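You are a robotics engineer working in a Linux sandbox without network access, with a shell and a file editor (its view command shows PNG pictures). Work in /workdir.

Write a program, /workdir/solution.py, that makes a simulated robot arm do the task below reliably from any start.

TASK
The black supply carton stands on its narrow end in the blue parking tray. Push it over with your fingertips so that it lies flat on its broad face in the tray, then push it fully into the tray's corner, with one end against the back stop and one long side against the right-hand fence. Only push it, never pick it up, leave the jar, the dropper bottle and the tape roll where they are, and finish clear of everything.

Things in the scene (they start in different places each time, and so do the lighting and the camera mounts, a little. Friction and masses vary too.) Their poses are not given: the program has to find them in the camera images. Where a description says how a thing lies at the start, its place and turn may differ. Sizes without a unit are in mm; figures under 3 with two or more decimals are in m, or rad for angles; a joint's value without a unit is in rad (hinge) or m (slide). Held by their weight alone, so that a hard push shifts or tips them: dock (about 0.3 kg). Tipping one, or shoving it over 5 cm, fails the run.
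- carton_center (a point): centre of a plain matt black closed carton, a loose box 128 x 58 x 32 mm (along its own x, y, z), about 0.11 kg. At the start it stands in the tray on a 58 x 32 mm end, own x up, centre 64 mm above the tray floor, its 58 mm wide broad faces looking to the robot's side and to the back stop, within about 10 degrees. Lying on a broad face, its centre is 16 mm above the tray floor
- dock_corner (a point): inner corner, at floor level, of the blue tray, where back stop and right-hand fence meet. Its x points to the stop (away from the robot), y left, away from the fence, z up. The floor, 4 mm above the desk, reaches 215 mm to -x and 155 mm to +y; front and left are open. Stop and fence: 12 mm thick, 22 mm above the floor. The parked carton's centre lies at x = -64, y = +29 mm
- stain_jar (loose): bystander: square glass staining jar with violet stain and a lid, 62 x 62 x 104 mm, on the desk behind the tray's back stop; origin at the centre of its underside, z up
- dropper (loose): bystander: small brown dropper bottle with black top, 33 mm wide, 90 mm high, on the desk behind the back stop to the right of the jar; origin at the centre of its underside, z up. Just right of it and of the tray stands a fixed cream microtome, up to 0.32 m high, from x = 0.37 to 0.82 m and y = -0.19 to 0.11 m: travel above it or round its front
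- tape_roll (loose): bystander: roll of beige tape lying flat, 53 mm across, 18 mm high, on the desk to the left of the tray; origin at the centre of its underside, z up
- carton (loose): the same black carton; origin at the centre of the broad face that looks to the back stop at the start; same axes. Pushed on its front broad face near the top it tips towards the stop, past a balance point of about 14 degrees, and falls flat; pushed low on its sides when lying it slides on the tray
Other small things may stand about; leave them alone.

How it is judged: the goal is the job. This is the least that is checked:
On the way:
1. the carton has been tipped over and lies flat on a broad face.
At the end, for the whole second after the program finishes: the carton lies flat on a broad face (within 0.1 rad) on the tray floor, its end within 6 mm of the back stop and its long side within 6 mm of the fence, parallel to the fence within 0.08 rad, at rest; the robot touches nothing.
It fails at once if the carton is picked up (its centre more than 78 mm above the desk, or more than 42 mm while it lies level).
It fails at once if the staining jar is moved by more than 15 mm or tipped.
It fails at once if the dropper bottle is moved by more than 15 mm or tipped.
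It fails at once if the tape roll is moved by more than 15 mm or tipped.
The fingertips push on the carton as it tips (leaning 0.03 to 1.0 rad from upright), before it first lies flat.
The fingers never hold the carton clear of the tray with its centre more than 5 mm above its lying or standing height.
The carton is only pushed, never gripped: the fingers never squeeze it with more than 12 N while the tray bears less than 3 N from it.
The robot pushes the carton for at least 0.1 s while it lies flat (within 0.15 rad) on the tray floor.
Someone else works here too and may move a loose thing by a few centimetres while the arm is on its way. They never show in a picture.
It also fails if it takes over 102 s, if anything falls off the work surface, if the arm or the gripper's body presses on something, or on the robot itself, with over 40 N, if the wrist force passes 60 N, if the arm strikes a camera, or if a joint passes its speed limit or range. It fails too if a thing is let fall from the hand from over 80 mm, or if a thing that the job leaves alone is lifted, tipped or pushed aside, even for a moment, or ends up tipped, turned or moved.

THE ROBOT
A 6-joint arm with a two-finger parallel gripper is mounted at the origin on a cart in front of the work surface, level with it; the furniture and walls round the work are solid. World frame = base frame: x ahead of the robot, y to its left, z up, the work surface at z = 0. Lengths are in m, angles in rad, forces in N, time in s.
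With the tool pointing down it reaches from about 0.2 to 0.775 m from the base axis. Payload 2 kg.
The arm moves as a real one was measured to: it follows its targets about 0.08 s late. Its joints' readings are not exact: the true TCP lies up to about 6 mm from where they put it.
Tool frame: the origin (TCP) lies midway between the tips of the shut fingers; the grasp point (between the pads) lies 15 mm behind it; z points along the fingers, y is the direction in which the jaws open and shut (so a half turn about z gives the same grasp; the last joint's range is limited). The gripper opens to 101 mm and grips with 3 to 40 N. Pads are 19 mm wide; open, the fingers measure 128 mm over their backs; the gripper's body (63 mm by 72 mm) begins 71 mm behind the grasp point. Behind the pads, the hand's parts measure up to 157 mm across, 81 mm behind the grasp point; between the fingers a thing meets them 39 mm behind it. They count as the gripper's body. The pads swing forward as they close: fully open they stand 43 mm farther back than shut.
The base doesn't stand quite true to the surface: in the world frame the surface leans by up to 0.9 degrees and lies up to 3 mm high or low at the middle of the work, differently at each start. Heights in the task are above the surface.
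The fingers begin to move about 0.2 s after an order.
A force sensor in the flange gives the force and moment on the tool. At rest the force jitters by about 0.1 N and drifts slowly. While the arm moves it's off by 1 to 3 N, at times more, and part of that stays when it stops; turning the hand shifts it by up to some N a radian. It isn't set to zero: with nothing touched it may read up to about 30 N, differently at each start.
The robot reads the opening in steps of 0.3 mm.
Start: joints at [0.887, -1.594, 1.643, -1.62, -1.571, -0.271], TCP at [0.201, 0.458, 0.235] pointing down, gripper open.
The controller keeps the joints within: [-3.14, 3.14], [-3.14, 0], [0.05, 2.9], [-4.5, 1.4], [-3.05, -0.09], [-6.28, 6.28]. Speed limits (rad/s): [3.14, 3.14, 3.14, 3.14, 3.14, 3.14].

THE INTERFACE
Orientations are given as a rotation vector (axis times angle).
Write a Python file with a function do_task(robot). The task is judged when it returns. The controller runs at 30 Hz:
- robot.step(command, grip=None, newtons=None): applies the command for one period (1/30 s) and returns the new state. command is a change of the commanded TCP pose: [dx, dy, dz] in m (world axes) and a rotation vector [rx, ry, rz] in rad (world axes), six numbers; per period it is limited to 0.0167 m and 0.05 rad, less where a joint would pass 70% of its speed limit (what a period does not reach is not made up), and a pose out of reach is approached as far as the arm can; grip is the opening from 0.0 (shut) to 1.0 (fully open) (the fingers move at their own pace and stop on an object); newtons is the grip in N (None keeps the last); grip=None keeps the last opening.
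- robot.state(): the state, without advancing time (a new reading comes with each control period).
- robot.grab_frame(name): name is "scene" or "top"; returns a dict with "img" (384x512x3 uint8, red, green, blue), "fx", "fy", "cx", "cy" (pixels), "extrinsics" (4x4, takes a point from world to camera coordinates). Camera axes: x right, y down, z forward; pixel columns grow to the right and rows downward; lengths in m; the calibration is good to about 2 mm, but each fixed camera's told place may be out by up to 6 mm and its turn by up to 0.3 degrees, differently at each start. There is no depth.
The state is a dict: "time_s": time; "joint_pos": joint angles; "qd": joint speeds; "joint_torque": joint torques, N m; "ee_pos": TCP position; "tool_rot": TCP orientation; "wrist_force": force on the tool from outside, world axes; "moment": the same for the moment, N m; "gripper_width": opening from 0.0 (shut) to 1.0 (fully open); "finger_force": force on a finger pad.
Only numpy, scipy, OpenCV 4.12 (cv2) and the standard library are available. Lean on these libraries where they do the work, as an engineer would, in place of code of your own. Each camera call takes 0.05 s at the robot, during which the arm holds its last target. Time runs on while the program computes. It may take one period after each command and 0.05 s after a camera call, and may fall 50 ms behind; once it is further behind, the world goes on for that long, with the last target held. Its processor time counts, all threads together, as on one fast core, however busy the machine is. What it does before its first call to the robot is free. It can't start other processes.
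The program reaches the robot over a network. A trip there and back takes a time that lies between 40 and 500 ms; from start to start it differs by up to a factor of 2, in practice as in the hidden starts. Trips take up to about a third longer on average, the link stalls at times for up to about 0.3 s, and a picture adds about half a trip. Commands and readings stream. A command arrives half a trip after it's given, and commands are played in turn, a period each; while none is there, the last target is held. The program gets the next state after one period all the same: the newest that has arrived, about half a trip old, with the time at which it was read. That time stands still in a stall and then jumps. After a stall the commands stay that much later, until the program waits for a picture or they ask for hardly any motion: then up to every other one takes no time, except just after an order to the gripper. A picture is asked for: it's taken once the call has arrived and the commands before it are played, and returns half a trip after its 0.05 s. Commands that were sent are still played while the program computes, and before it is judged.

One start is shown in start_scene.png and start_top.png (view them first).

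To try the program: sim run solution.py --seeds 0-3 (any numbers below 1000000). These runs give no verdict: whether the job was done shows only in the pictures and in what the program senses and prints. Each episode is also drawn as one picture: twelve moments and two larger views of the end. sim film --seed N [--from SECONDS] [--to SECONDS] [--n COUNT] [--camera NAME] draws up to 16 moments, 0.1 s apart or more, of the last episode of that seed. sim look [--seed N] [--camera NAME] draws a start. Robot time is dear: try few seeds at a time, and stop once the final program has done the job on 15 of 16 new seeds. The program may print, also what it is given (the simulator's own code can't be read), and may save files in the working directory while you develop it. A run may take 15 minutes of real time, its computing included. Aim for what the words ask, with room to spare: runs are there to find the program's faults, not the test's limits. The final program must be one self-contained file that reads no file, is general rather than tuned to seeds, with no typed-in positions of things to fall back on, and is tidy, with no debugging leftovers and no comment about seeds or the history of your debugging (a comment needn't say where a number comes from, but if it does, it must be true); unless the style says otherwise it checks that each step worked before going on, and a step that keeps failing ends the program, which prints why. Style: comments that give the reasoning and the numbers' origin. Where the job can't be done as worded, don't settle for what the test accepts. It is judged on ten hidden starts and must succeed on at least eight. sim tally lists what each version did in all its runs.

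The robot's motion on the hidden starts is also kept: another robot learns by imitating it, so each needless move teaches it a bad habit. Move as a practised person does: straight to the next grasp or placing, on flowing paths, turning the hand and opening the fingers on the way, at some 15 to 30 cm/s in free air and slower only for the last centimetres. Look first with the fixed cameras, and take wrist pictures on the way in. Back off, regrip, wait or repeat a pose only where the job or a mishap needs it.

View /workdir/start_scene.png

View /workdir/start_top.png

```bash
cd /workdir; ls -la; sim --help; sim run --help; sim look --help; sim film --help; nproc; python3 -c "import cv2,scipy,numpy;print(cv2.__version__,scipy.__version__,numpy.__version__)"
```

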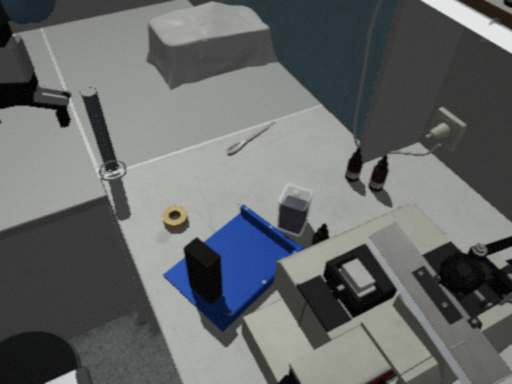

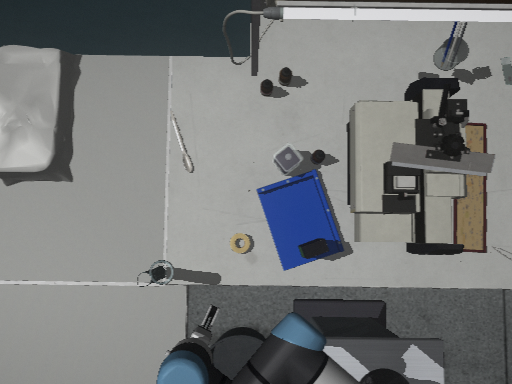

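```text
total 548
drwxr-xr-x  3 agent agent   4096 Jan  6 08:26 .
drwxr-xr-x 23 root  root    4096 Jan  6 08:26 ..
drwxr-xr-x  2 agent agent   4096 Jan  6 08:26 pics
-rw-r--r--  1 agent agent 302333 Jan  1  1970 start_scene.png
-rw-r--r--  1 agent agent 244673 Jan  1  1970 start_top.png
usage: sim [-h] {run,look,film,tally} ...

positional arguments:
  {run,look,film,tally}

options:
  -h, --help            show this help message and exit
usage: sim run [-h] [--seeds SEEDS] [--film] program

positional arguments:
  program

options:
  -h, --help     show this help message and exit
  --seeds SEEDS
  --film
usage: sim look [-h] [--seed SEED] [--camera CAMERA]

options:
  -h, --help       show this help message and exit
  --seed SEED
  --camera CAMERA
usage: sim film [-h] [--seed SEED] [--from START] [--to STOP] [--n N]
                [--camera CAMERA]

options:
  -h, --help       show this help message and exit
  --seed SEED
  --from START
  --to STOP
  --n N
  --camera CAMERA
4
4.12.0 1.16.1 2.3.5
```

```bash
cd /workdir; mkdir -p data; cat > grab.py <<'E'
import numpy as np, pickle, time, glob
def do_task(robot):
    s=robot.state(); print(s)
    out={'state':s}
    for n in ('scene','top'):
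        out[n]=robot.grab_frame(n); print(n,{k:v for k,v in out[n].items() if k!='img'}, robot.state()['time_s'])
    for n in ('scene','top'):
        out[n+'2']=robot.grab_frame(n)
    k=len(glob.glob('/workdir/data/s*.pkl'))
    pickle.dump(out,open('/workdir/data/s%d_%d.pkl'%(k,int(abs(out['top']['extrinsics'][0,3])*1e6)),'wb'))
E
time sim run grab.py --seeds 0-3; ls data pics; sim look --seed 5; ls pics
```

```text
seed 0: ran (2.88 s)
  peaks (forces smoothed over 0.04 s; joint_speed as a share of its limit): {'wrist_N': 0.02, 'joint_speed': 0.0}
  printed:
    {'time_s': 0.0, 'joint_pos': array([ 0.88668 , -1.593912,  1.643448, -1.620288, -1.5708  , -0.271356]), 'qd': array([ 8.22880803e-04, -4.81824429e-04, -2.14292800e-03, -6.87091126e-04,
           -1.79974666e-03, -6.29840188e-06]), 'joint_torque': array([-2.01218552e-02, -2.14619025e+01, -2.25105327e+01, -2.39894172e+00,
           -1.85954935e-02,  1.57198840e-03]), 'ee_pos': array([0.20057079, 0.45797783, 0.23497486]), 'tool_rot': array([ 2.62950016e+00,  1.71907736e+00, -6.46112694e-05]), 'wrist_force': array([  3.39066262,   6.35696116, -10.63770993]), 'moment': array([ 0.15155955, -0.19313323, -0.06655901]), 'finger_force': 0.0, 'gripper_width': 1.0}
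    scene {'fx': 437.2631785585754, 'fy': 437.2631785585754, 'cx': 244.97128416457846, 'cy': 189.5066487782508, 'extrinsics': array([[ 0.87265573, -0.48753636, -0.02793348, -0.3064891 ],
           [-0.3710895 , -0.62486796, -0.68690074,  0.4540995 ],
           [ 0.31743435,  0.60979368, -0.72621422,  0.5972399 ],
           [ 0.        ,  0.        ,  0.        ,  1.        ]])} 0.2667
    top {'fx': 518.7776199142916, 'fy': 518.7776199142916, 'cx': 250.83747190407865, 'cy': 183.4859461469066, 'extrinsics': array([[ 0.00266498, -0.99997511, -0.00653262,  0.35625889],
           [-0.99502472, -0.00200107, -0.09960821,  0.5695994 ],
           [ 0.09959266,  0.00676557, -0.99500529,  1.32914328],
           [ 0.        ,  0.        ,  0.        ,  1.        ]])} 0.6917
seed 1: ran (2.88 s)
  peaks (forces smoothed over 0.04 s; joint_speed as a share of its limit): {'wrist_N': 0.03, 'joint_speed': 0.0}
  printed:
    {'time_s': 0.0, 'joint_pos': array([ 0.886704, -1.593888,  1.6434  , -1.620324, -1.570788, -0.271284]), 'qd': array([-0.00039326,  0.00050134, -0.00153709,  0.00031344,  0.00208797,
            0.00146131]), 'joint_torque': array([-3.34127293e-01, -2.08431973e+01, -2.25464370e+01, -2.42350303e+00,
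           -2.04169825e-02,  3.60780933e-03]), 'ee_pos': array([0.20057608, 0.45800894, 0.23499049]), 'tool_rot': array([-2.62954497e+00, -1.71901657e+00, -1.95014121e-05]), 'wrist_force': array([ 0.90248251, -6.17427767, -2.74615323]), 'moment': array([-0.06093392,  0.02862114, -0.07637115]), 'finger_force': 0.0, 'gripper_width': 1.0}
    scene {'fx': 437.2631785585754, 'fy': 437.2631785585754, 'cx': 244.97128416457846, 'cy': 189.5066487782508, 'extrinsics': array([[ 0.87106453, -0.49100576, -0.01264606, -0.32766233],
           [-0.36644571, -0.63251486, -0.68238002,  0.47885284],
           [ 0.3270537 ,  0.59903113, -0.73088822,  0.57875777],
           [ 0.        ,  0.        ,  0.        ,  1.        ]])} 0.2833
    top {'fx': 518.7776199142916, 'fy': 518.7776199142916, 'cx': 250.83747190407865, 'cy': 183.4859461469066, 'extrinsics': array([[-0.01919497, -0.99979637,  0.00622702,  0.35037008],
           [-0.99783327,  0.01876452, -0.0630607 ,  0.52913006],
           [ 0.06293101, -0.00742398, -0.99799027,  1.34705867],
           [ 0.        ,  0.        ,  0.        ,  1.        ]])} 0.6583
seed 2: ran (2.77 s)
  peaks (forces smoothed over 0.04 s; joint_speed as a share of its limit): {'wrist_N': 0.02, 'joint_speed': 0.0}
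  printed:
    {'time_s': 0.0, 'joint_pos': array([ 0.88674 , -1.593888,  1.643424, -1.6203  , -1.570824, -0.27126 ]), 'qd': array([-0.00065087, -0.00087751,  0.00128771,  0.00071081,  0.00165561,
           -0.00127875]), 'joint_torque': array([ 5.49672860e-02, -2.16130591e+01, -2.25017275e+01, -2.39312846e+00,
           -1.66100464e-02, -2.84032082e-03]), 'ee_pos': array([0.20055849, 0.45799581, 0.23497629]), 'tool_rot': array([ 2.62951500e+00,  1.71901950e+00, -3.52258521e-05]), 'wrist_force': array([-0.25494057, -2.25905491, -9.15933389]), 'moment': array([ 0.08727027,  0.12046452, -0.03139042]), 'finger_force': 0.0, 'gripper_width': 1.0}
    scene {'fx': 437.2631785585754, 'fy': 437.2631785585754, 'cx': 244.97128416457846, 'cy': 189.5066487782508, 'extrinsics': array([[ 8.77513213e-01, -4.79552410e-01,  2.14652609e-04,
            -3.21508325e-01],
           [-3.48885061e-01, -6.38717380e-01, -6.85798311e-01,
             4.43272997e-01],
           [ 3.29013335e-01,  6.01722191e-01, -7.27791612e-01,
             5.99412599e-01],
           [ 0.00000000e+00,  0.00000000e+00,  0.00000000e+00,
             1.00000000e+00]])} 0.2917
    top {'fx': 518.7776199142916, 'fy': 518.7776199142916, 'cx': 250.83747190407865, 'cy': 183.4859461469066, 'extrinsics': array([[-0.02931026, -0.99943997, -0.01614496,  0.36174893],
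           [-0.99462157,  0.03076659, -0.09890071,  0.54180182],
           [ 0.09934205,  0.01315932, -0.99496633,  1.34948073],
           [ 0.        ,  0.        ,  0.        ,  1.        ]])} 0.65
seed 3: ran (2.97 s)
  peaks (forces smoothed over 0.04 s; joint_speed as a share of its limit): {'wrist_N': 0.04, 'joint_speed': 0.0}
  printed:
    {'time_s': 0.0, 'joint_pos': array([ 0.886716, -1.593888,  1.6434  , -1.6203  , -1.570752, -0.271296]), 'qd': array([-0.00093912,  0.00095688,  0.00013151,  0.00111453, -0.00022203,
           -0.00098299]), 'joint_torque': array([ 3.82504740e-01, -2.17478851e+01, -2.24928499e+01, -2.38299925e+00,
            7.94485098e-03, -5.37811128e-04]), 'ee_pos': array([0.20055622, 0.45801274, 0.23498809]), 'tool_rot': array([-2.62950171e+00, -1.71903333e+00,  3.35537470e-05]), 'wrist_force': array([3.03518064, 0.0691661 , 0.44238168]), 'moment': array([-0.00022657, -0.04023424, -0.01689556]), 'finger_force': 0.0, 'gripper_width': 1.0}
    scene {'fx': 437.2631785585754, 'fy': 437.2631785585754, 'cx': 244.97128416457846, 'cy': 189.5066487782508, 'extrinsics': array([[ 0.89483654, -0.44535485,  0.03044044, -0.33332497],
           [-0.30149138, -0.65324819, -0.69452843,  0.44728006],
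           [ 0.32919677,  0.61231189, -0.718821  ,  0.5867563 ],
           [ 0.        ,  0.        ,  0.        ,  1.        ]])} 0.3083
    top {'fx': 518.7776199142916, 'fy': 518.7776199142916, 'cx': 250.83747190407865, 'cy': 183.4859461469066, 'extrinsics': array([[-0.01239792, -0.99989044, -0.00808742,  0.35162474],
           [-0.99512956,  0.01312909, -0.09769738,  0.54334593],
           [ 0.09779286,  0.00683679, -0.99518331,  1.3442945 ],
           [ 0.        ,  0.        ,  0.        ,  1.        ]])} 0.7
4 run
data:
s0_361748.pkl
s1_351624.pkl
s2_350370.pkl
s3_356258.pkl

pics:
picture: /workdir/pics/look_1.png
look_1.png

real	0m7.774s
user	0m0.033s
sys	0m0.005s
```

```bash
cd /workdir; ls -R run data/ | head -30; ls -R run; cat > v.py <<'E'
import pickle,glob,cv2,numpy as np
rows=[]
for f in sorted(glob.glob('data/s*.pkl')):
    d=pickle.load(open(f,'rb'))
    a=d['scene']['img'][150:360,130:370];b=d['top']['img'][110:320,180:420]
    rows.append(np.vstack([cv2.resize(x,None,fx=2,fy=2,interpolation=cv2.INTER_CUBIC) for x in (a,b)]))
    print(np.std(d['top']['img'].astype(float)-d['top2']['img']),np.std(d['scene']['img'].astype(float)-d['scene2']['img']))
    for n in ('scene','top'): print(np.linalg.inv(d[n]['extrinsics'])[:3,3])
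cv2.imwrite('v.png',np.hstack(rows)[...,::-1])
E
python3 v.py
```

View /workdir/v.png

View /workdir/pics/look_1.png

```text
data/:
s0_361748.pkl
s1_351624.pkl
s2_350370.pkl
s3_356258.pkl
1.3152136906001828 2.564377730947621
[ 0.23956439 -0.23173379  0.74031235]
[0.41543056 0.32711869 1.40211289]
1.3199159451385 2.5753259689001853
[ 0.23996417 -0.21554086  0.74256803]
[0.4135966  0.33526193 1.39374666]
1.3306158458808819 2.5157416723170614
[ 0.27160374 -0.20469648  0.74562321]
[0.44993715 0.35037039 1.37553699]
1.333691201005347 2.450032888565169
[ 0.24638657 -0.22986547  0.73708408]
[0.43344315 0.34839741 1.38156868]
ls: cannot access 'run': No such file or directory
ls: cannot access 'run': No such file or directory
```

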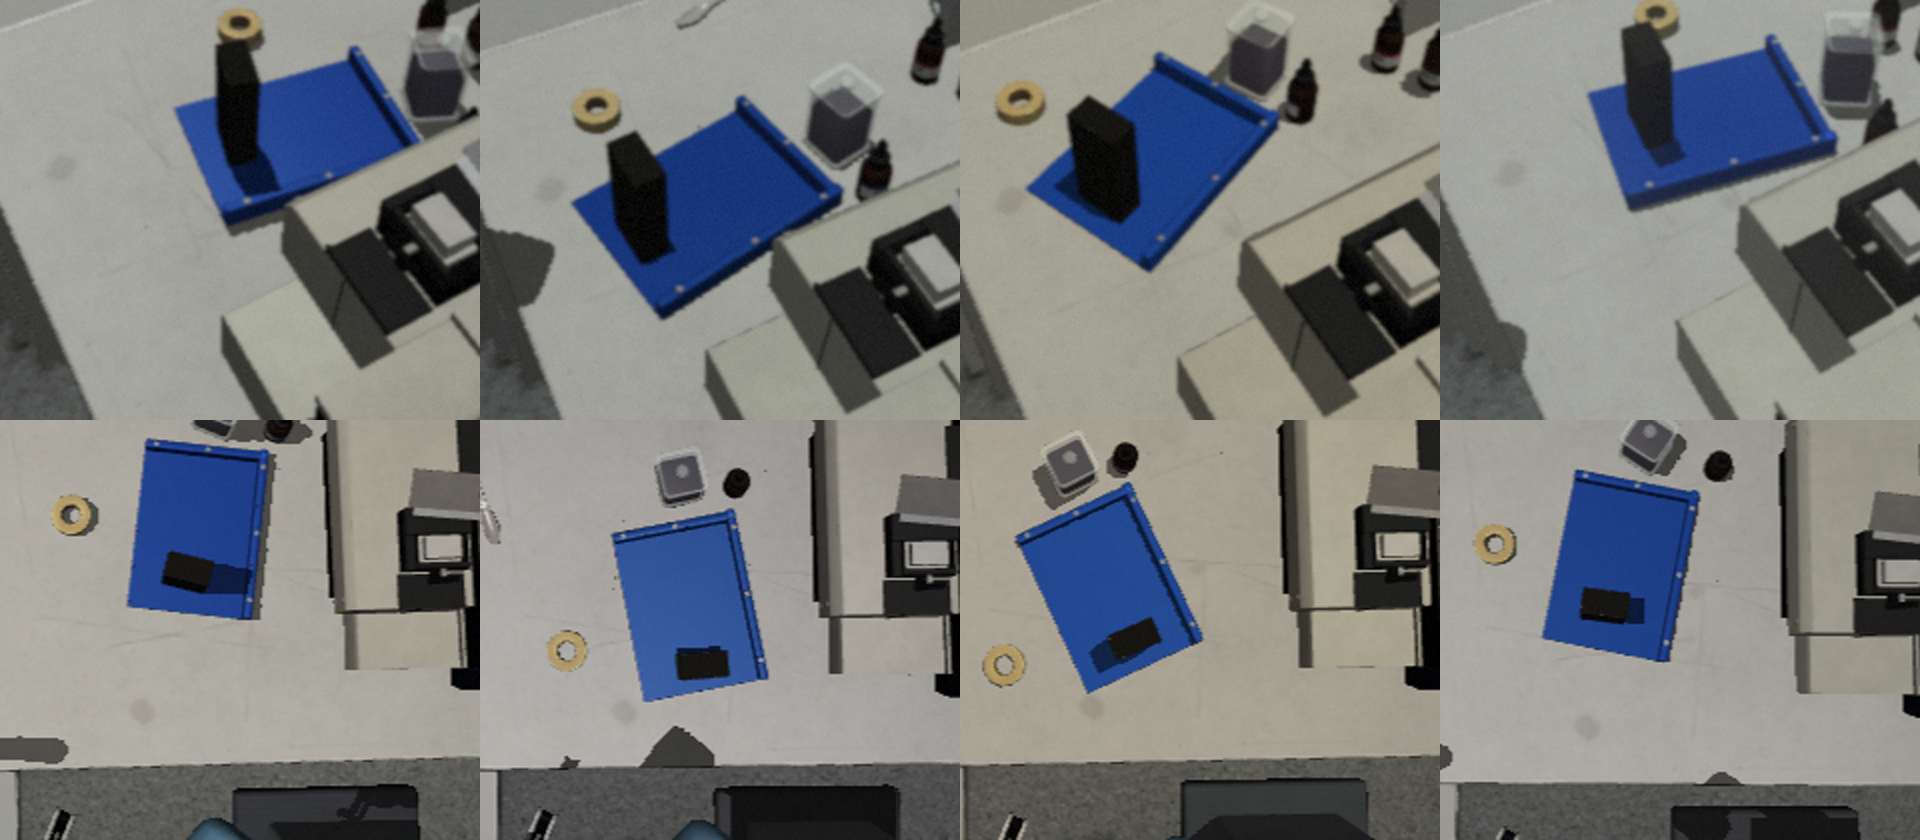

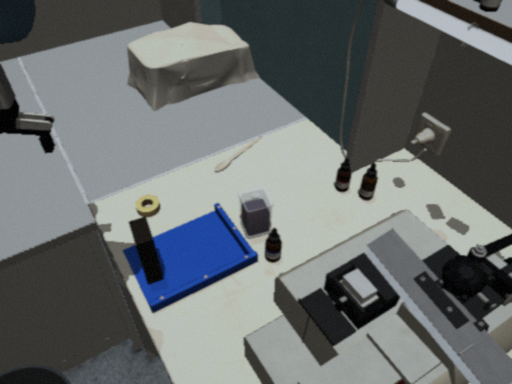

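```bash
cd /workdir; cat > v.py <<'E'
import pickle,glob,cv2,numpy as np
fs=sorted(glob.glob('data/s*.pkl'))
d=pickle.load(open(fs[1],'rb'))
a=d['scene']['img'][185:315,165:330];b=d['top']['img'][135:265,220:340]
g=lambda x:(255*(x/255.)**0.6).astype(np.uint8)
cv2.imwrite('v.png',np.hstack([cv2.resize(g(x),None,fx=6,fy=6,interpolation=cv2.INTER_NEAREST) for x in (a,b)])[...,::-1])
np.set_printoptions(linewidth=250)
for f in fs:
    d=pickle.load(open(f,'rb'))
    for n in ('top','scene'):
        im=d[n]['img'].astype(int); m=(im[...,2]-im[...,0]>25)&(im[...,2]>1.5*im[...,1])
        print(n,m.sum(),np.percentile(im[m],[3,50,97],axis=0).tolist())
d=pickle.load(open(fs[1],'rb'))
print(d['top']['img'][232,255:330].T)
print(d['scene']['img'][262,180:260].T)
E
python3 v.py
```

View /workdir/v.png

```text
top 4869 [[11.0, 24.0, 58.03999999999999], [32.0, 64.0, 141.0], [39.0, 70.0, 147.0]]
scene 5192 [[6.0, 18.0, 48.0], [34.0, 65.0, 140.0], [50.0, 81.0, 155.0]]
top 4998 [[14.0, 27.909999999999997, 60.0], [51.0, 84.5, 154.0], [59.0, 94.0, 163.0]]
scene 6205 [[7.1200000000000045, 20.0, 44.0], [23.0, 53.0, 122.0], [34.88000000000011, 60.0, 127.0]]
top 5126 [[12.0, 26.0, 54.0], [35.0, 73.0, 146.0], [38.0, 76.0, 149.0]]
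scene 5400 [[10.0, 26.0, 57.0], [26.0, 61.0, 134.0], [37.0, 66.0, 138.0]]
top 5091 [[12.0, 26.0, 58.0], [30.0, 63.0, 136.0], [36.0, 68.0, 141.0]]
scene 5520 [[25.0, 36.0, 65.0], [36.0, 65.0, 138.0], [50.0, 75.0, 142.0]]
[[175 175 175 107  52  58  56  57  59  56  57  56  57  57  57  57  55  56  57  57  58  57  48  30  18  22  23  21  24  25  22  24  22  23  21  23  23  22  22  23  21  21  20  21  21  22  21  22  21  46  52  52  52  51  52  52  50  53  52  51  51
   50  35  15  46  49  38  22 136 165 166 166 167 164 165]
 [172 172 172 115  84  92  91  92  92  90  92  90  92  92  92  92  91  92  91  91  93  91  78  45  24  22  20  19  22  24  21  22  21  21  21  21  21  21  18  21  21  20  19  19  20  20  19  21  19  71  87  86  86  85  86  86  85  87  87  85  84
   84  61  32  75  83  69  51 136 163 164 163 165 162 162]
 [168 169 168 139 148 162 161 162 162 161 162 160 161 162 163 162 160 160 161 161 162 160 135  68  19  20  18  17  20  21  18  20  17  18  17  18  18  18  16  18  18  18  17  16  17  18  16  19  18 128 156 157 157 156 156 156 155 156 155 155 154
  154 116  74 138 153 138 115 145 159 160 159 161 157 158]]
[[162 158 147 115  71  39  25  24  19  21  26  21  25  19  25  21  22  23  10   6   9  14  11   9   9   9  11  13   9   8   4   8   8   6  11   4  11   4  12  11  10  12  15  10  20  23  22  21  25  24  26  25  20  20  22  19  23  23  23  26  27
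   22  27  22  28  26  21  24  22  24  25  26  25  21  24  23  20  27  26  25]
 [165 162 150 120  83  63  54  55  51  51  55  52  55  52  55  54  51  45  22  12   6  14  14   6  13   9   9  13   9   4   5  10   8   4  11   5  13   6  12   9  10  10  11  22  39  50  51  52  54  56  57  55  52  51  53  52  53  54  53  57  57
   53  55  54  57  57  52  52  52  53  56  56  54  53  55  52  52  56  57  55]
 [157 155 146 128 115 119 123 123 122 120 125 123 123 122 125 122 119  98  56  22   9  13   8   7  12   4   8  12   8   1   6   6   8   7  10   8  10   4  13   9  10   9  15  44  92 117 121 124 124 124 125 125 122 121 122 122 124 123 123 124 125
  123 126 122 126 125 122 123 122 124 124 126 125 122 124 120 121 125 127 124]]
```

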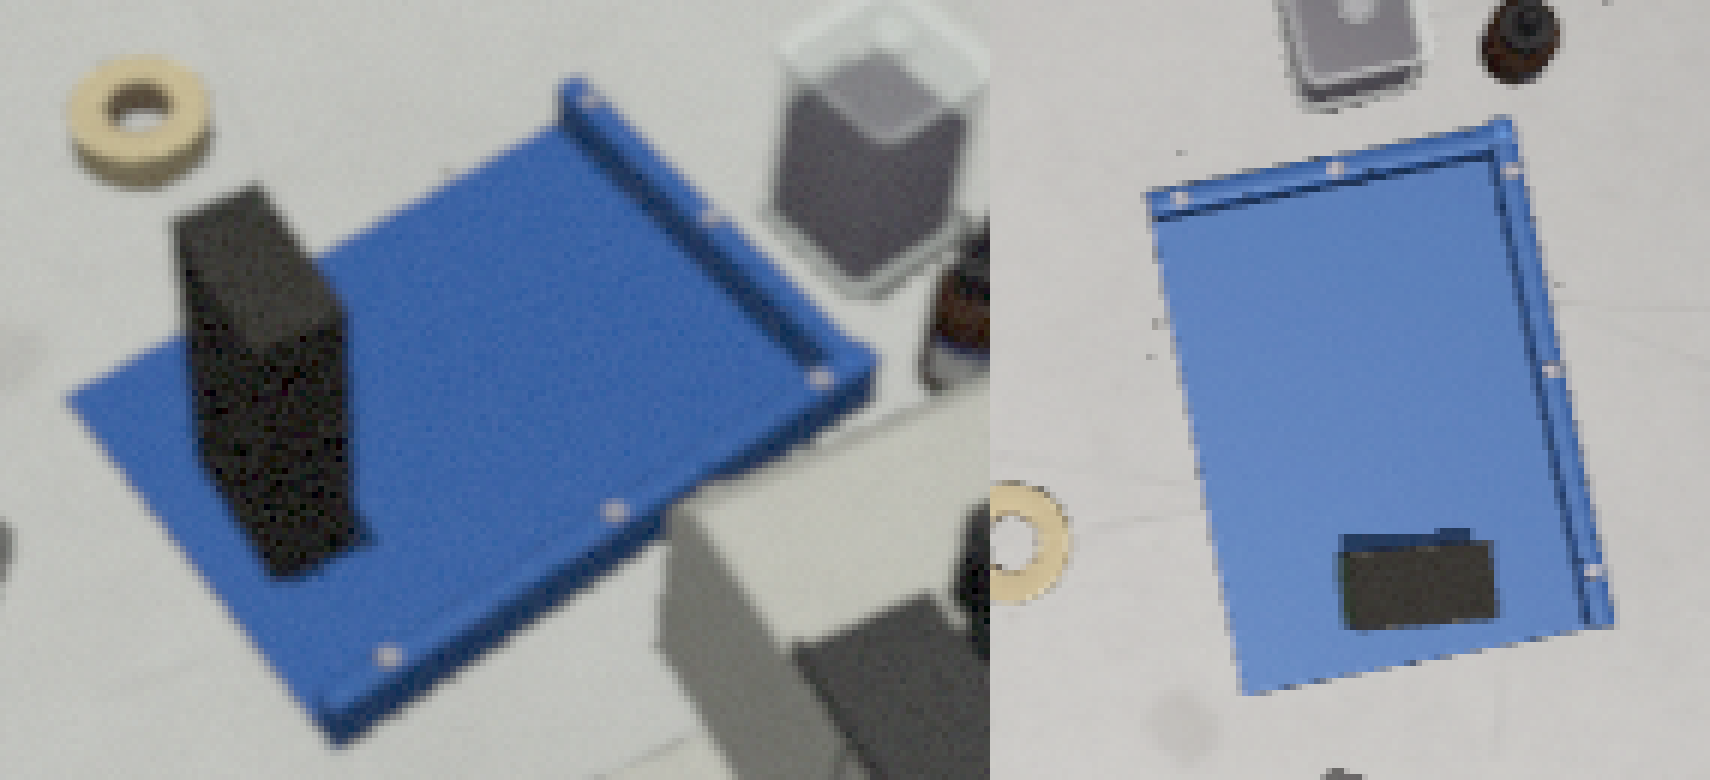

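```bash
cd /workdir; cat > vision_part.py <<'E'
import itertools

import cv2
import numpy as np
from scipy.ndimage import map_coordinates
from scipy.optimize import least_squares
from scipy.spatial.transform import Rotation

cv2.setNumThreads(1)  # all threads' time counts, so more of them gain nothing

# Sizes from the task, in m. The tray frame has its origin in the inner corner at
# floor level, x towards the back stop and y away from the fence.
LENGTH, WIDTH, THICK = 0.128, 0.058, 0.032
FLOOR_X, FLOOR_Y, FLOOR_Z = 0.215, 0.155, 0.004
WALL, WALL_HEIGHT = 0.012, 0.022


class Failure(Exception):
    """A step that cannot be completed; the message says why."""


def box(low, high):
    return np.array(list(itertools.product(*zip(low, high))))


TRAY = [box((-FLOOR_X, -WALL, -FLOOR_Z), (WALL, FLOOR_Y, 0)),
        box((0, -WALL, -FLOOR_Z), (WALL, FLOOR_Y, WALL_HEIGHT)),
        box((-FLOOR_X, -WALL, -FLOOR_Z), (WALL, 0, WALL_HEIGHT))]
STANDING = box((-THICK / 2, -WIDTH / 2, 0), (THICK / 2, WIDTH / 2, LENGTH))
LYING = box((-LENGTH / 2, -WIDTH / 2, 0), (LENGTH / 2, WIDTH / 2, THICK))


def place(points, pose):
    """Apply a pose (x, y, yaw), or (x, y, yaw, z, roll, pitch), to points."""
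    x, y, yaw, z, roll, pitch = np.pad(pose, (0, 6 - len(pose)))
    return Rotation.from_euler("zxy", [yaw, roll, pitch]).apply(points) + (x, y, z)


# ---------------------------------------------------------------------- vision

class Picture:
    """One camera frame, with the colour cues that tell tray and carton apart."""

    def __init__(self, frame, hand):
        self.extrinsics = np.asarray(frame["extrinsics"])
        self.focal = np.array([frame["fx"], frame["fy"]])
        self.centre = np.array([frame["cx"], frame["cy"]])
        self.eye = np.linalg.inv(self.extrinsics)[:3, 3]
        red, green, blue = cv2.split(frame["img"].astype(np.float32))
        # Both cues are linear in the colours, so an edge lies at their half level.
        self.blueness = blue - (red + green) / 2
        self.lightness = blue + self.blueness
        # The tray's blue is about twice its green even in shadow; the arm's caps are paler.
        self.blue = (self.blueness > 20) & (blue > 1.55 * green)
        self.black = (self.blueness < 14) & (green < 70)
        # The fingers are as black as the carton, so what the hand covers is left out.
        self.hidden = self.silhouette([self.project(part) for part in hand]) > 0

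    def project(self, points):
        local = points @ self.extrinsics[:3, :3].T + self.extrinsics[:3, 3]
        return local[:, :2] / local[:, 2:] * self.focal + self.centre

    def on_plane(self, pixels, height):
        rays = np.c_[(pixels - self.centre) / self.focal, np.ones(len(pixels))]
        rays = rays @ self.extrinsics[:3, :3]
        return self.eye + rays * (height - self.eye[2]) / rays[:, 2:]

    def silhouette(self, parts):
        mask = np.zeros(self.blue.shape, np.uint8)
        for corners in parts:
            hull = cv2.convexHull(np.round(corners * 16).astype(np.int32))
            cv2.fillConvexPoly(mask, hull, 1, shift=4)
        return mask


def lookup(image, pixels, order=1):
    return map_coordinates(image, [pixels[..., 1], pixels[..., 0]], order=order, mode="nearest")


def outline(parts, to_image):
    """Points on the silhouette of a union of boxes, with outward image normals."""
    corners = [to_image(part).astype(np.float32) for part in parts]
    hulls = [cv2.convexHull(c) for c in corners]
    points, normals = [], []
    for part, pixels in zip(parts, corners):
        ring = cv2.convexHull(pixels, returnPoints=False).ravel()
        for a, b in zip(ring, np.roll(ring, -1)):
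            along = pixels[b] - pixels[a]
            length = np.linalg.norm(along)
            for share in np.arange(2.5, length - 2, 2.0) / length:  # corners are blurred
                normal = np.array([along[1], -along[0]]) / length
                beside = tuple(map(float, pixels[a] + share * along + 0.5 * normal))
                if all(cv2.pointPolygonTest(hull, beside, False) < 0 for hull in hulls):
                    points.append(part[a] + share * (part[b] - part[a]))
                    normals.append(normal)
    return np.array(points), np.array(normals)


def find_edges(picture, cue, inner, pixels, normals, reach):
    """Distance along each normal to where `inner` ends and `cue` rises; nan if nowhere."""
    step, side = 0.25, 7  # the blur of an edge dies out within 7 samples, 1.75 px
    offsets = np.arange(-reach - side * step, reach + side * step + 1e-6, step)
    rays = pixels[:, None] + offsets[:, None] * normals[:, None]
    profile = lookup(cue, rays)
    inside = lookup(inner, rays, 0)
    before, level, after = profile[:, :-2 * side], profile[:, side:-side], profile[:, 2 * side:]
    excess = level - (before + after) / 2
    crossing = (excess[:, :-1] < 0) & (excess[:, 1:] >= 0) & (after - before > 20)[:, 1:]
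    crossing &= inside[:, :-2 * side - 1] & ~inside[:, 2 * side + 1:]
    middle = offsets[side:-side - 1]
    best = np.argmin(np.where(crossing, np.abs(middle), np.inf), axis=1)
    rows = np.arange(len(pixels))
    low, high = excess[rows, best], excess[rows, best + 1]
    distance = middle[best] + step * low / np.minimum(low - high, -1e-6)
    valid = crossing.any(axis=1) & ~lookup(picture.hidden, rays, 0).any(axis=1)
    return np.where(valid, distance, np.nan)


def fit_outline(picture, parts, to_image, start, spread, cue, inner, usable=None):
    """Refine a pose so that the model's outline lies on the picture's edges.

    `spread` is how far each number may plausibly lie from `start`. Returns the pose
    and the image normals of the outline points that support it.
    """
    pose = np.array(start, float)
    for reach in (5.0, 2.5, 1.5):
        points, normals = outline(parts, lambda p: to_image(p, pose))
        if usable:
            keep = usable(points, pose)
            points, normals = points[keep], normals[keep]
        pixels = to_image(points, pose)
        distance = find_edges(picture, cue, inner, pixels, normals, reach)
        seen = np.isfinite(distance)
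        if seen.sum() < 10:
            return pose, normals[:0]
        points, normals = points[seen], normals[seen]
        edges = pixels[seen] + distance[seen, None] * normals

        def misfit(trial):
            return np.sum((to_image(points, trial) - edges) * normals, axis=1)

        def residuals(trial):
            # A Cauchy loss on the edges alone: some belong to things in front.
            error, scale = misfit(trial), reach / 5
            robust = np.sign(error) * scale * np.sqrt(np.log1p((error / scale) ** 2))
            return np.r_[robust, (trial - start) / spread]

        pose = least_squares(residuals, pose, method="lm", x_scale=spread, ftol=1e-4, xtol=1e-4).x
    return pose, normals[np.abs(misfit(pose)) < 0.7]


def search(picture, parts, to_image, guess, evidence, turns, reach=0.09):
    """Slide a model's silhouette over an evidence map, within `reach` of a guess."""
    middle = np.vstack(parts).mean(axis=0, keepdims=True)
    origin = to_image(middle, guess)[0]
    # Pixels per metre of the pose's x and y.
    jacobian = np.array([to_image(middle, guess + 0.01 * axis)[0] - origin
                         for axis in np.eye(len(guess))[:2]]).T / 0.01
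    margin = int(reach * np.linalg.norm(jacobian, 2))
    padded = np.pad(evidence.astype(np.float32), margin)
    best_score, best = -np.inf, guess
    for turn in turns:
        pose = guess.copy()
        pose[2] += turn
        pose[:2] += np.linalg.solve(jacobian, origin - to_image(middle, pose)[0])
        inside = picture.silhouette([to_image(part, pose) for part in parts])
        grown = cv2.dilate(inside, np.ones((7, 7), np.uint8))
        u, v, w, h = cv2.boundingRect(grown)
        # The evidence should fill the silhouette and end at its rim.
        template = (2.0 * inside - grown)[v:v + h, u:u + w].astype(np.float32)
        window = padded[v:v + h + 2 * margin, u:u + w + 2 * margin]
        _, score, _, spot = cv2.minMaxLoc(cv2.matchTemplate(window, template, cv2.TM_CCORR))
        if score > best_score:
            pose[:2] += np.linalg.solve(jacobian, np.array(spot) - margin)
            best_score, best = score, pose
    return best


def pinned(normals):
    """How many outline points hold a fit in its least constrained image direction."""
    return np.linalg.eigvalsh(normals.T @ normals)[0]


def rough_tray(picture):
    """The tray's pose from the rectangle round the largest blue patch, seen from above."""
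    count, labels, stats, _ = cv2.connectedComponentsWithStats(picture.blue.astype(np.uint8))
    if count < 2:
        raise Failure("no blue tray in the picture")
    patch = labels == 1 + np.argmax(stats[1:, cv2.CC_STAT_AREA])
    ground = picture.on_plane(np.argwhere(patch)[:, ::-1], FLOOR_Z)[:, :2]
    corners = cv2.boxPoints(cv2.minAreaRect(ground.astype(np.float32)))
    axis = max(corners[1] - corners[0], corners[2] - corners[1], key=np.linalg.norm)
    yaw = np.arctan(axis[1] / axis[0])  # the stop is at the end away from the robot
    x, y, _ = place(-TRAY[0].mean(axis=0), [*corners.mean(axis=0), yaw])
    return np.array([x, y, yaw, FLOOR_Z, 0, 0])


def locate_tray(picture, guess, first):
    """The tray's pose as this camera sees it, or None."""
    def to_image(points, pose):
        return picture.project(place(points, pose))

    # Height and lean soak up the errors of desk and camera mount; they don't change,
    # so they are fitted once, in the first picture, where the arm hides nothing.
    spread = np.array([0.01, 0.01, 0.05] + ([0.004, 0.008, 0.008] if first else [1e-5] * 3))
    inside = picture.silhouette([to_image(part, guess) for part in TRAY])
    near, far = (cv2.dilate(inside, np.ones((n, n), np.uint8)) for n in (5, 31))
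    if picture.blue[far > near].sum() > 50:  # blue beyond the outline: it isn't there
        guess = search(picture, TRAY, to_image, guess, picture.blue, np.arange(-6, 7) * 0.05)
    pose, support = fit_outline(picture, TRAY, to_image, guess, spread,
                                -picture.blueness, picture.blue)
    return pose if pinned(support) > 8 else None


def locate_carton(picture, tray, shape, guess):
    """The pose (x, y, yaw) in the tray frame of a carton of this shape, or None."""
    def to_image(points, pose):
        return picture.project(place(place(points, pose), tray))

    eye = place(picture.eye - (tray[0], tray[1], tray[3]), [0, 0, -tray[2]])

    def clear_of_walls(points, pose):
        points = place(points, pose)
        rise = WALL_HEIGHT + 0.005 - points[:, 2:]
        sight = points + (eye - points) * rise / (eye[2] - points[:, 2:])
        return (rise[:, 0] < 0) | ((sight[:, 0] < -0.003) & (sight[:, 1] > 0.003))

    evidence = np.where(picture.hidden, 0, picture.black - 2.0 * picture.blue)
    guess = search(picture, [shape], to_image, guess, evidence, np.arange(-6, 7) * 0.08)
    pose, support = fit_outline(picture, [shape], to_image, guess, np.array([0.02, 0.02, 0.3]),
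                                picture.lightness, picture.black, clear_of_walls)
    inside = picture.silhouette([to_image(shape, pose)])
    if shape is LYING:  # a wall may hide its sides, but never its top
        inside = picture.silhouette([to_image(shape[shape[:, 2] > 0], pose)])
    inside = cv2.erode(inside, np.ones((3, 3), np.uint8)) > 0
    return pose if pinned(support) > 4 and picture.blue[inside].mean() < 0.04 else None
E
cat > tv.py <<'E'
import pickle,glob,time
from vision_part import *
np.set_printoptions(precision=1,suppress=True,linewidth=200)
def draw(fr,pic,tray,shape,c):
    S=4;im=cv2.resize((255*(fr['img']/255.)**0.7).astype(np.uint8),None,fx=S,fy=S,interpolation=cv2.INTER_CUBIC)
    if pic.hidden.any():
        cs,_=cv2.findContours(cv2.resize(pic.hidden.astype(np.uint8),None,fx=S,fy=S,interpolation=0),0,1); cv2.drawContours(im,cs,-1,(255,0,255),1)
    for parts,f,col in ((TRAY,lambda p:pic.project(place(p,tray)),(255,0,0)),)+((([shape],lambda p:pic.project(place(place(p,c),tray)),(0,255,0)),) if c is not None else ()):
        for q in f(outline(parts,f)[0]): cv2.circle(im,tuple(np.round((q+.5)*S-.5).astype(int).tolist()),1,col,-1)
    u,v=(pic.project(place(np.array([[-.11,.07,.03]]),tray))[0]*S).astype(int)
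    return im[v-280:v+280,u-310:u+310]
if __name__=='__main__':
  rows=[]
  for f in sorted(glob.glob('data/s*.pkl')):
    d=pickle.load(open(f,'rb')); col=[]
    for suf in ('','2'):
      g=None
      for n in ('top','scene'):
        t=time.process_time()
        p=Picture(d[n+suf],[])
        if g is None: g=rough_tray(p)
        tr=locate_tray(p,g,True); t1=time.process_time()
        c=locate_carton(p,tr,STANDING,np.array([-.15,.075,0])); t2=time.process_time()
        print(f,n,tr*1000,c*1000,locate_carton(p,tr,LYING,np.array([-.11,.075,0])),'%.3f %.3f'%(t1-t,t2-t1))
        if not suf: col.append(draw(d[n],p,tr,STANDING,c))
    rows.append(np.vstack(col))
  cv2.imwrite('v.png',np.hstack(rows[:3])[...,::-1])
E
python3 tv.py
```

View /workdir/v.png

```text
data/s0_361748.pkl top [ 695.   184.4 -140.8    0.6   -2.2   -0.9] [-167.6   80.  -136.6] None 0.028 0.019
data/s0_361748.pkl scene [ 688.8  189.  -140.6    0.4   -0.4    0.5] [-167.9   82.6 -161.1] None 0.058 0.020
data/s0_361748.pkl top [ 695.   184.4 -140.9    0.5   -2.3   -0.9] [-167.6   80.  -136.7] None 0.025 0.017
data/s0_361748.pkl scene [ 688.8  189.  -140.6    0.5   -0.4    0.4] [-167.9   82.8 -162. ] None 0.055 0.022
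data/s1_351624.pkl top [609.8 204.3 179.8  -0.2  -2.7  -2.4] [-181.1   74.9  -98. ] None 0.024 0.017
data/s1_351624.pkl scene [611.9 214.2 183.9  -6.2 -10.1  -3.7] [-181.6   73.5 -153.4] None 0.030 0.022
data/s1_351624.pkl top [609.8 204.3 179.8  -0.2  -2.7  -2.4] [-181.2   74.8  -99.1] None 0.030 0.017
data/s1_351624.pkl scene [611.9 214.3 184.3  -6.2 -10.3  -4.2] [-181.5   73.6 -153.7] None 0.028 0.025
data/s2_350370.pkl top [630.6 307.9 417.1   0.3  -1.7  -2.5] [-173.6   72.8  -25.6] None 0.024 0.017
data/s2_350370.pkl scene [639.8 306.5 416.2  -4.8  -6.2   2.9] [-174.5   73.4  -59.6] None 0.027 0.022
data/s2_350370.pkl top [630.6 307.8 416.9   0.3  -1.7  -2.5] [-173.6   72.8  -25.6] None 0.022 0.016
data/s2_350370.pkl scene [639.8 306.4 416.   -4.7  -6.1   2.8] [-174.6   73.3  -60.2] None 0.026 0.022
data/s3_356258.pkl top [ 659.2  217.9 -193.     2.3   -1.1   -0.5] [-162.1   81.7   64. ] None 0.022 0.016
data/s3_356258.pkl scene [ 656.1  221.8 -194.5    2.7    7.6    1.8] [-162.1   84.2   51.5] None 0.023 0.020
data/s3_356258.pkl top [ 659.2  217.9 -193.     2.3   -1.2   -0.5] [-162.1   81.7   64. ] None 0.022 0.015
data/s3_356258.pkl scene [ 656.   221.8 -195.1    2.7    7.4    1.2] [-162.    84.2   52.4] None 0.023 0.018
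```

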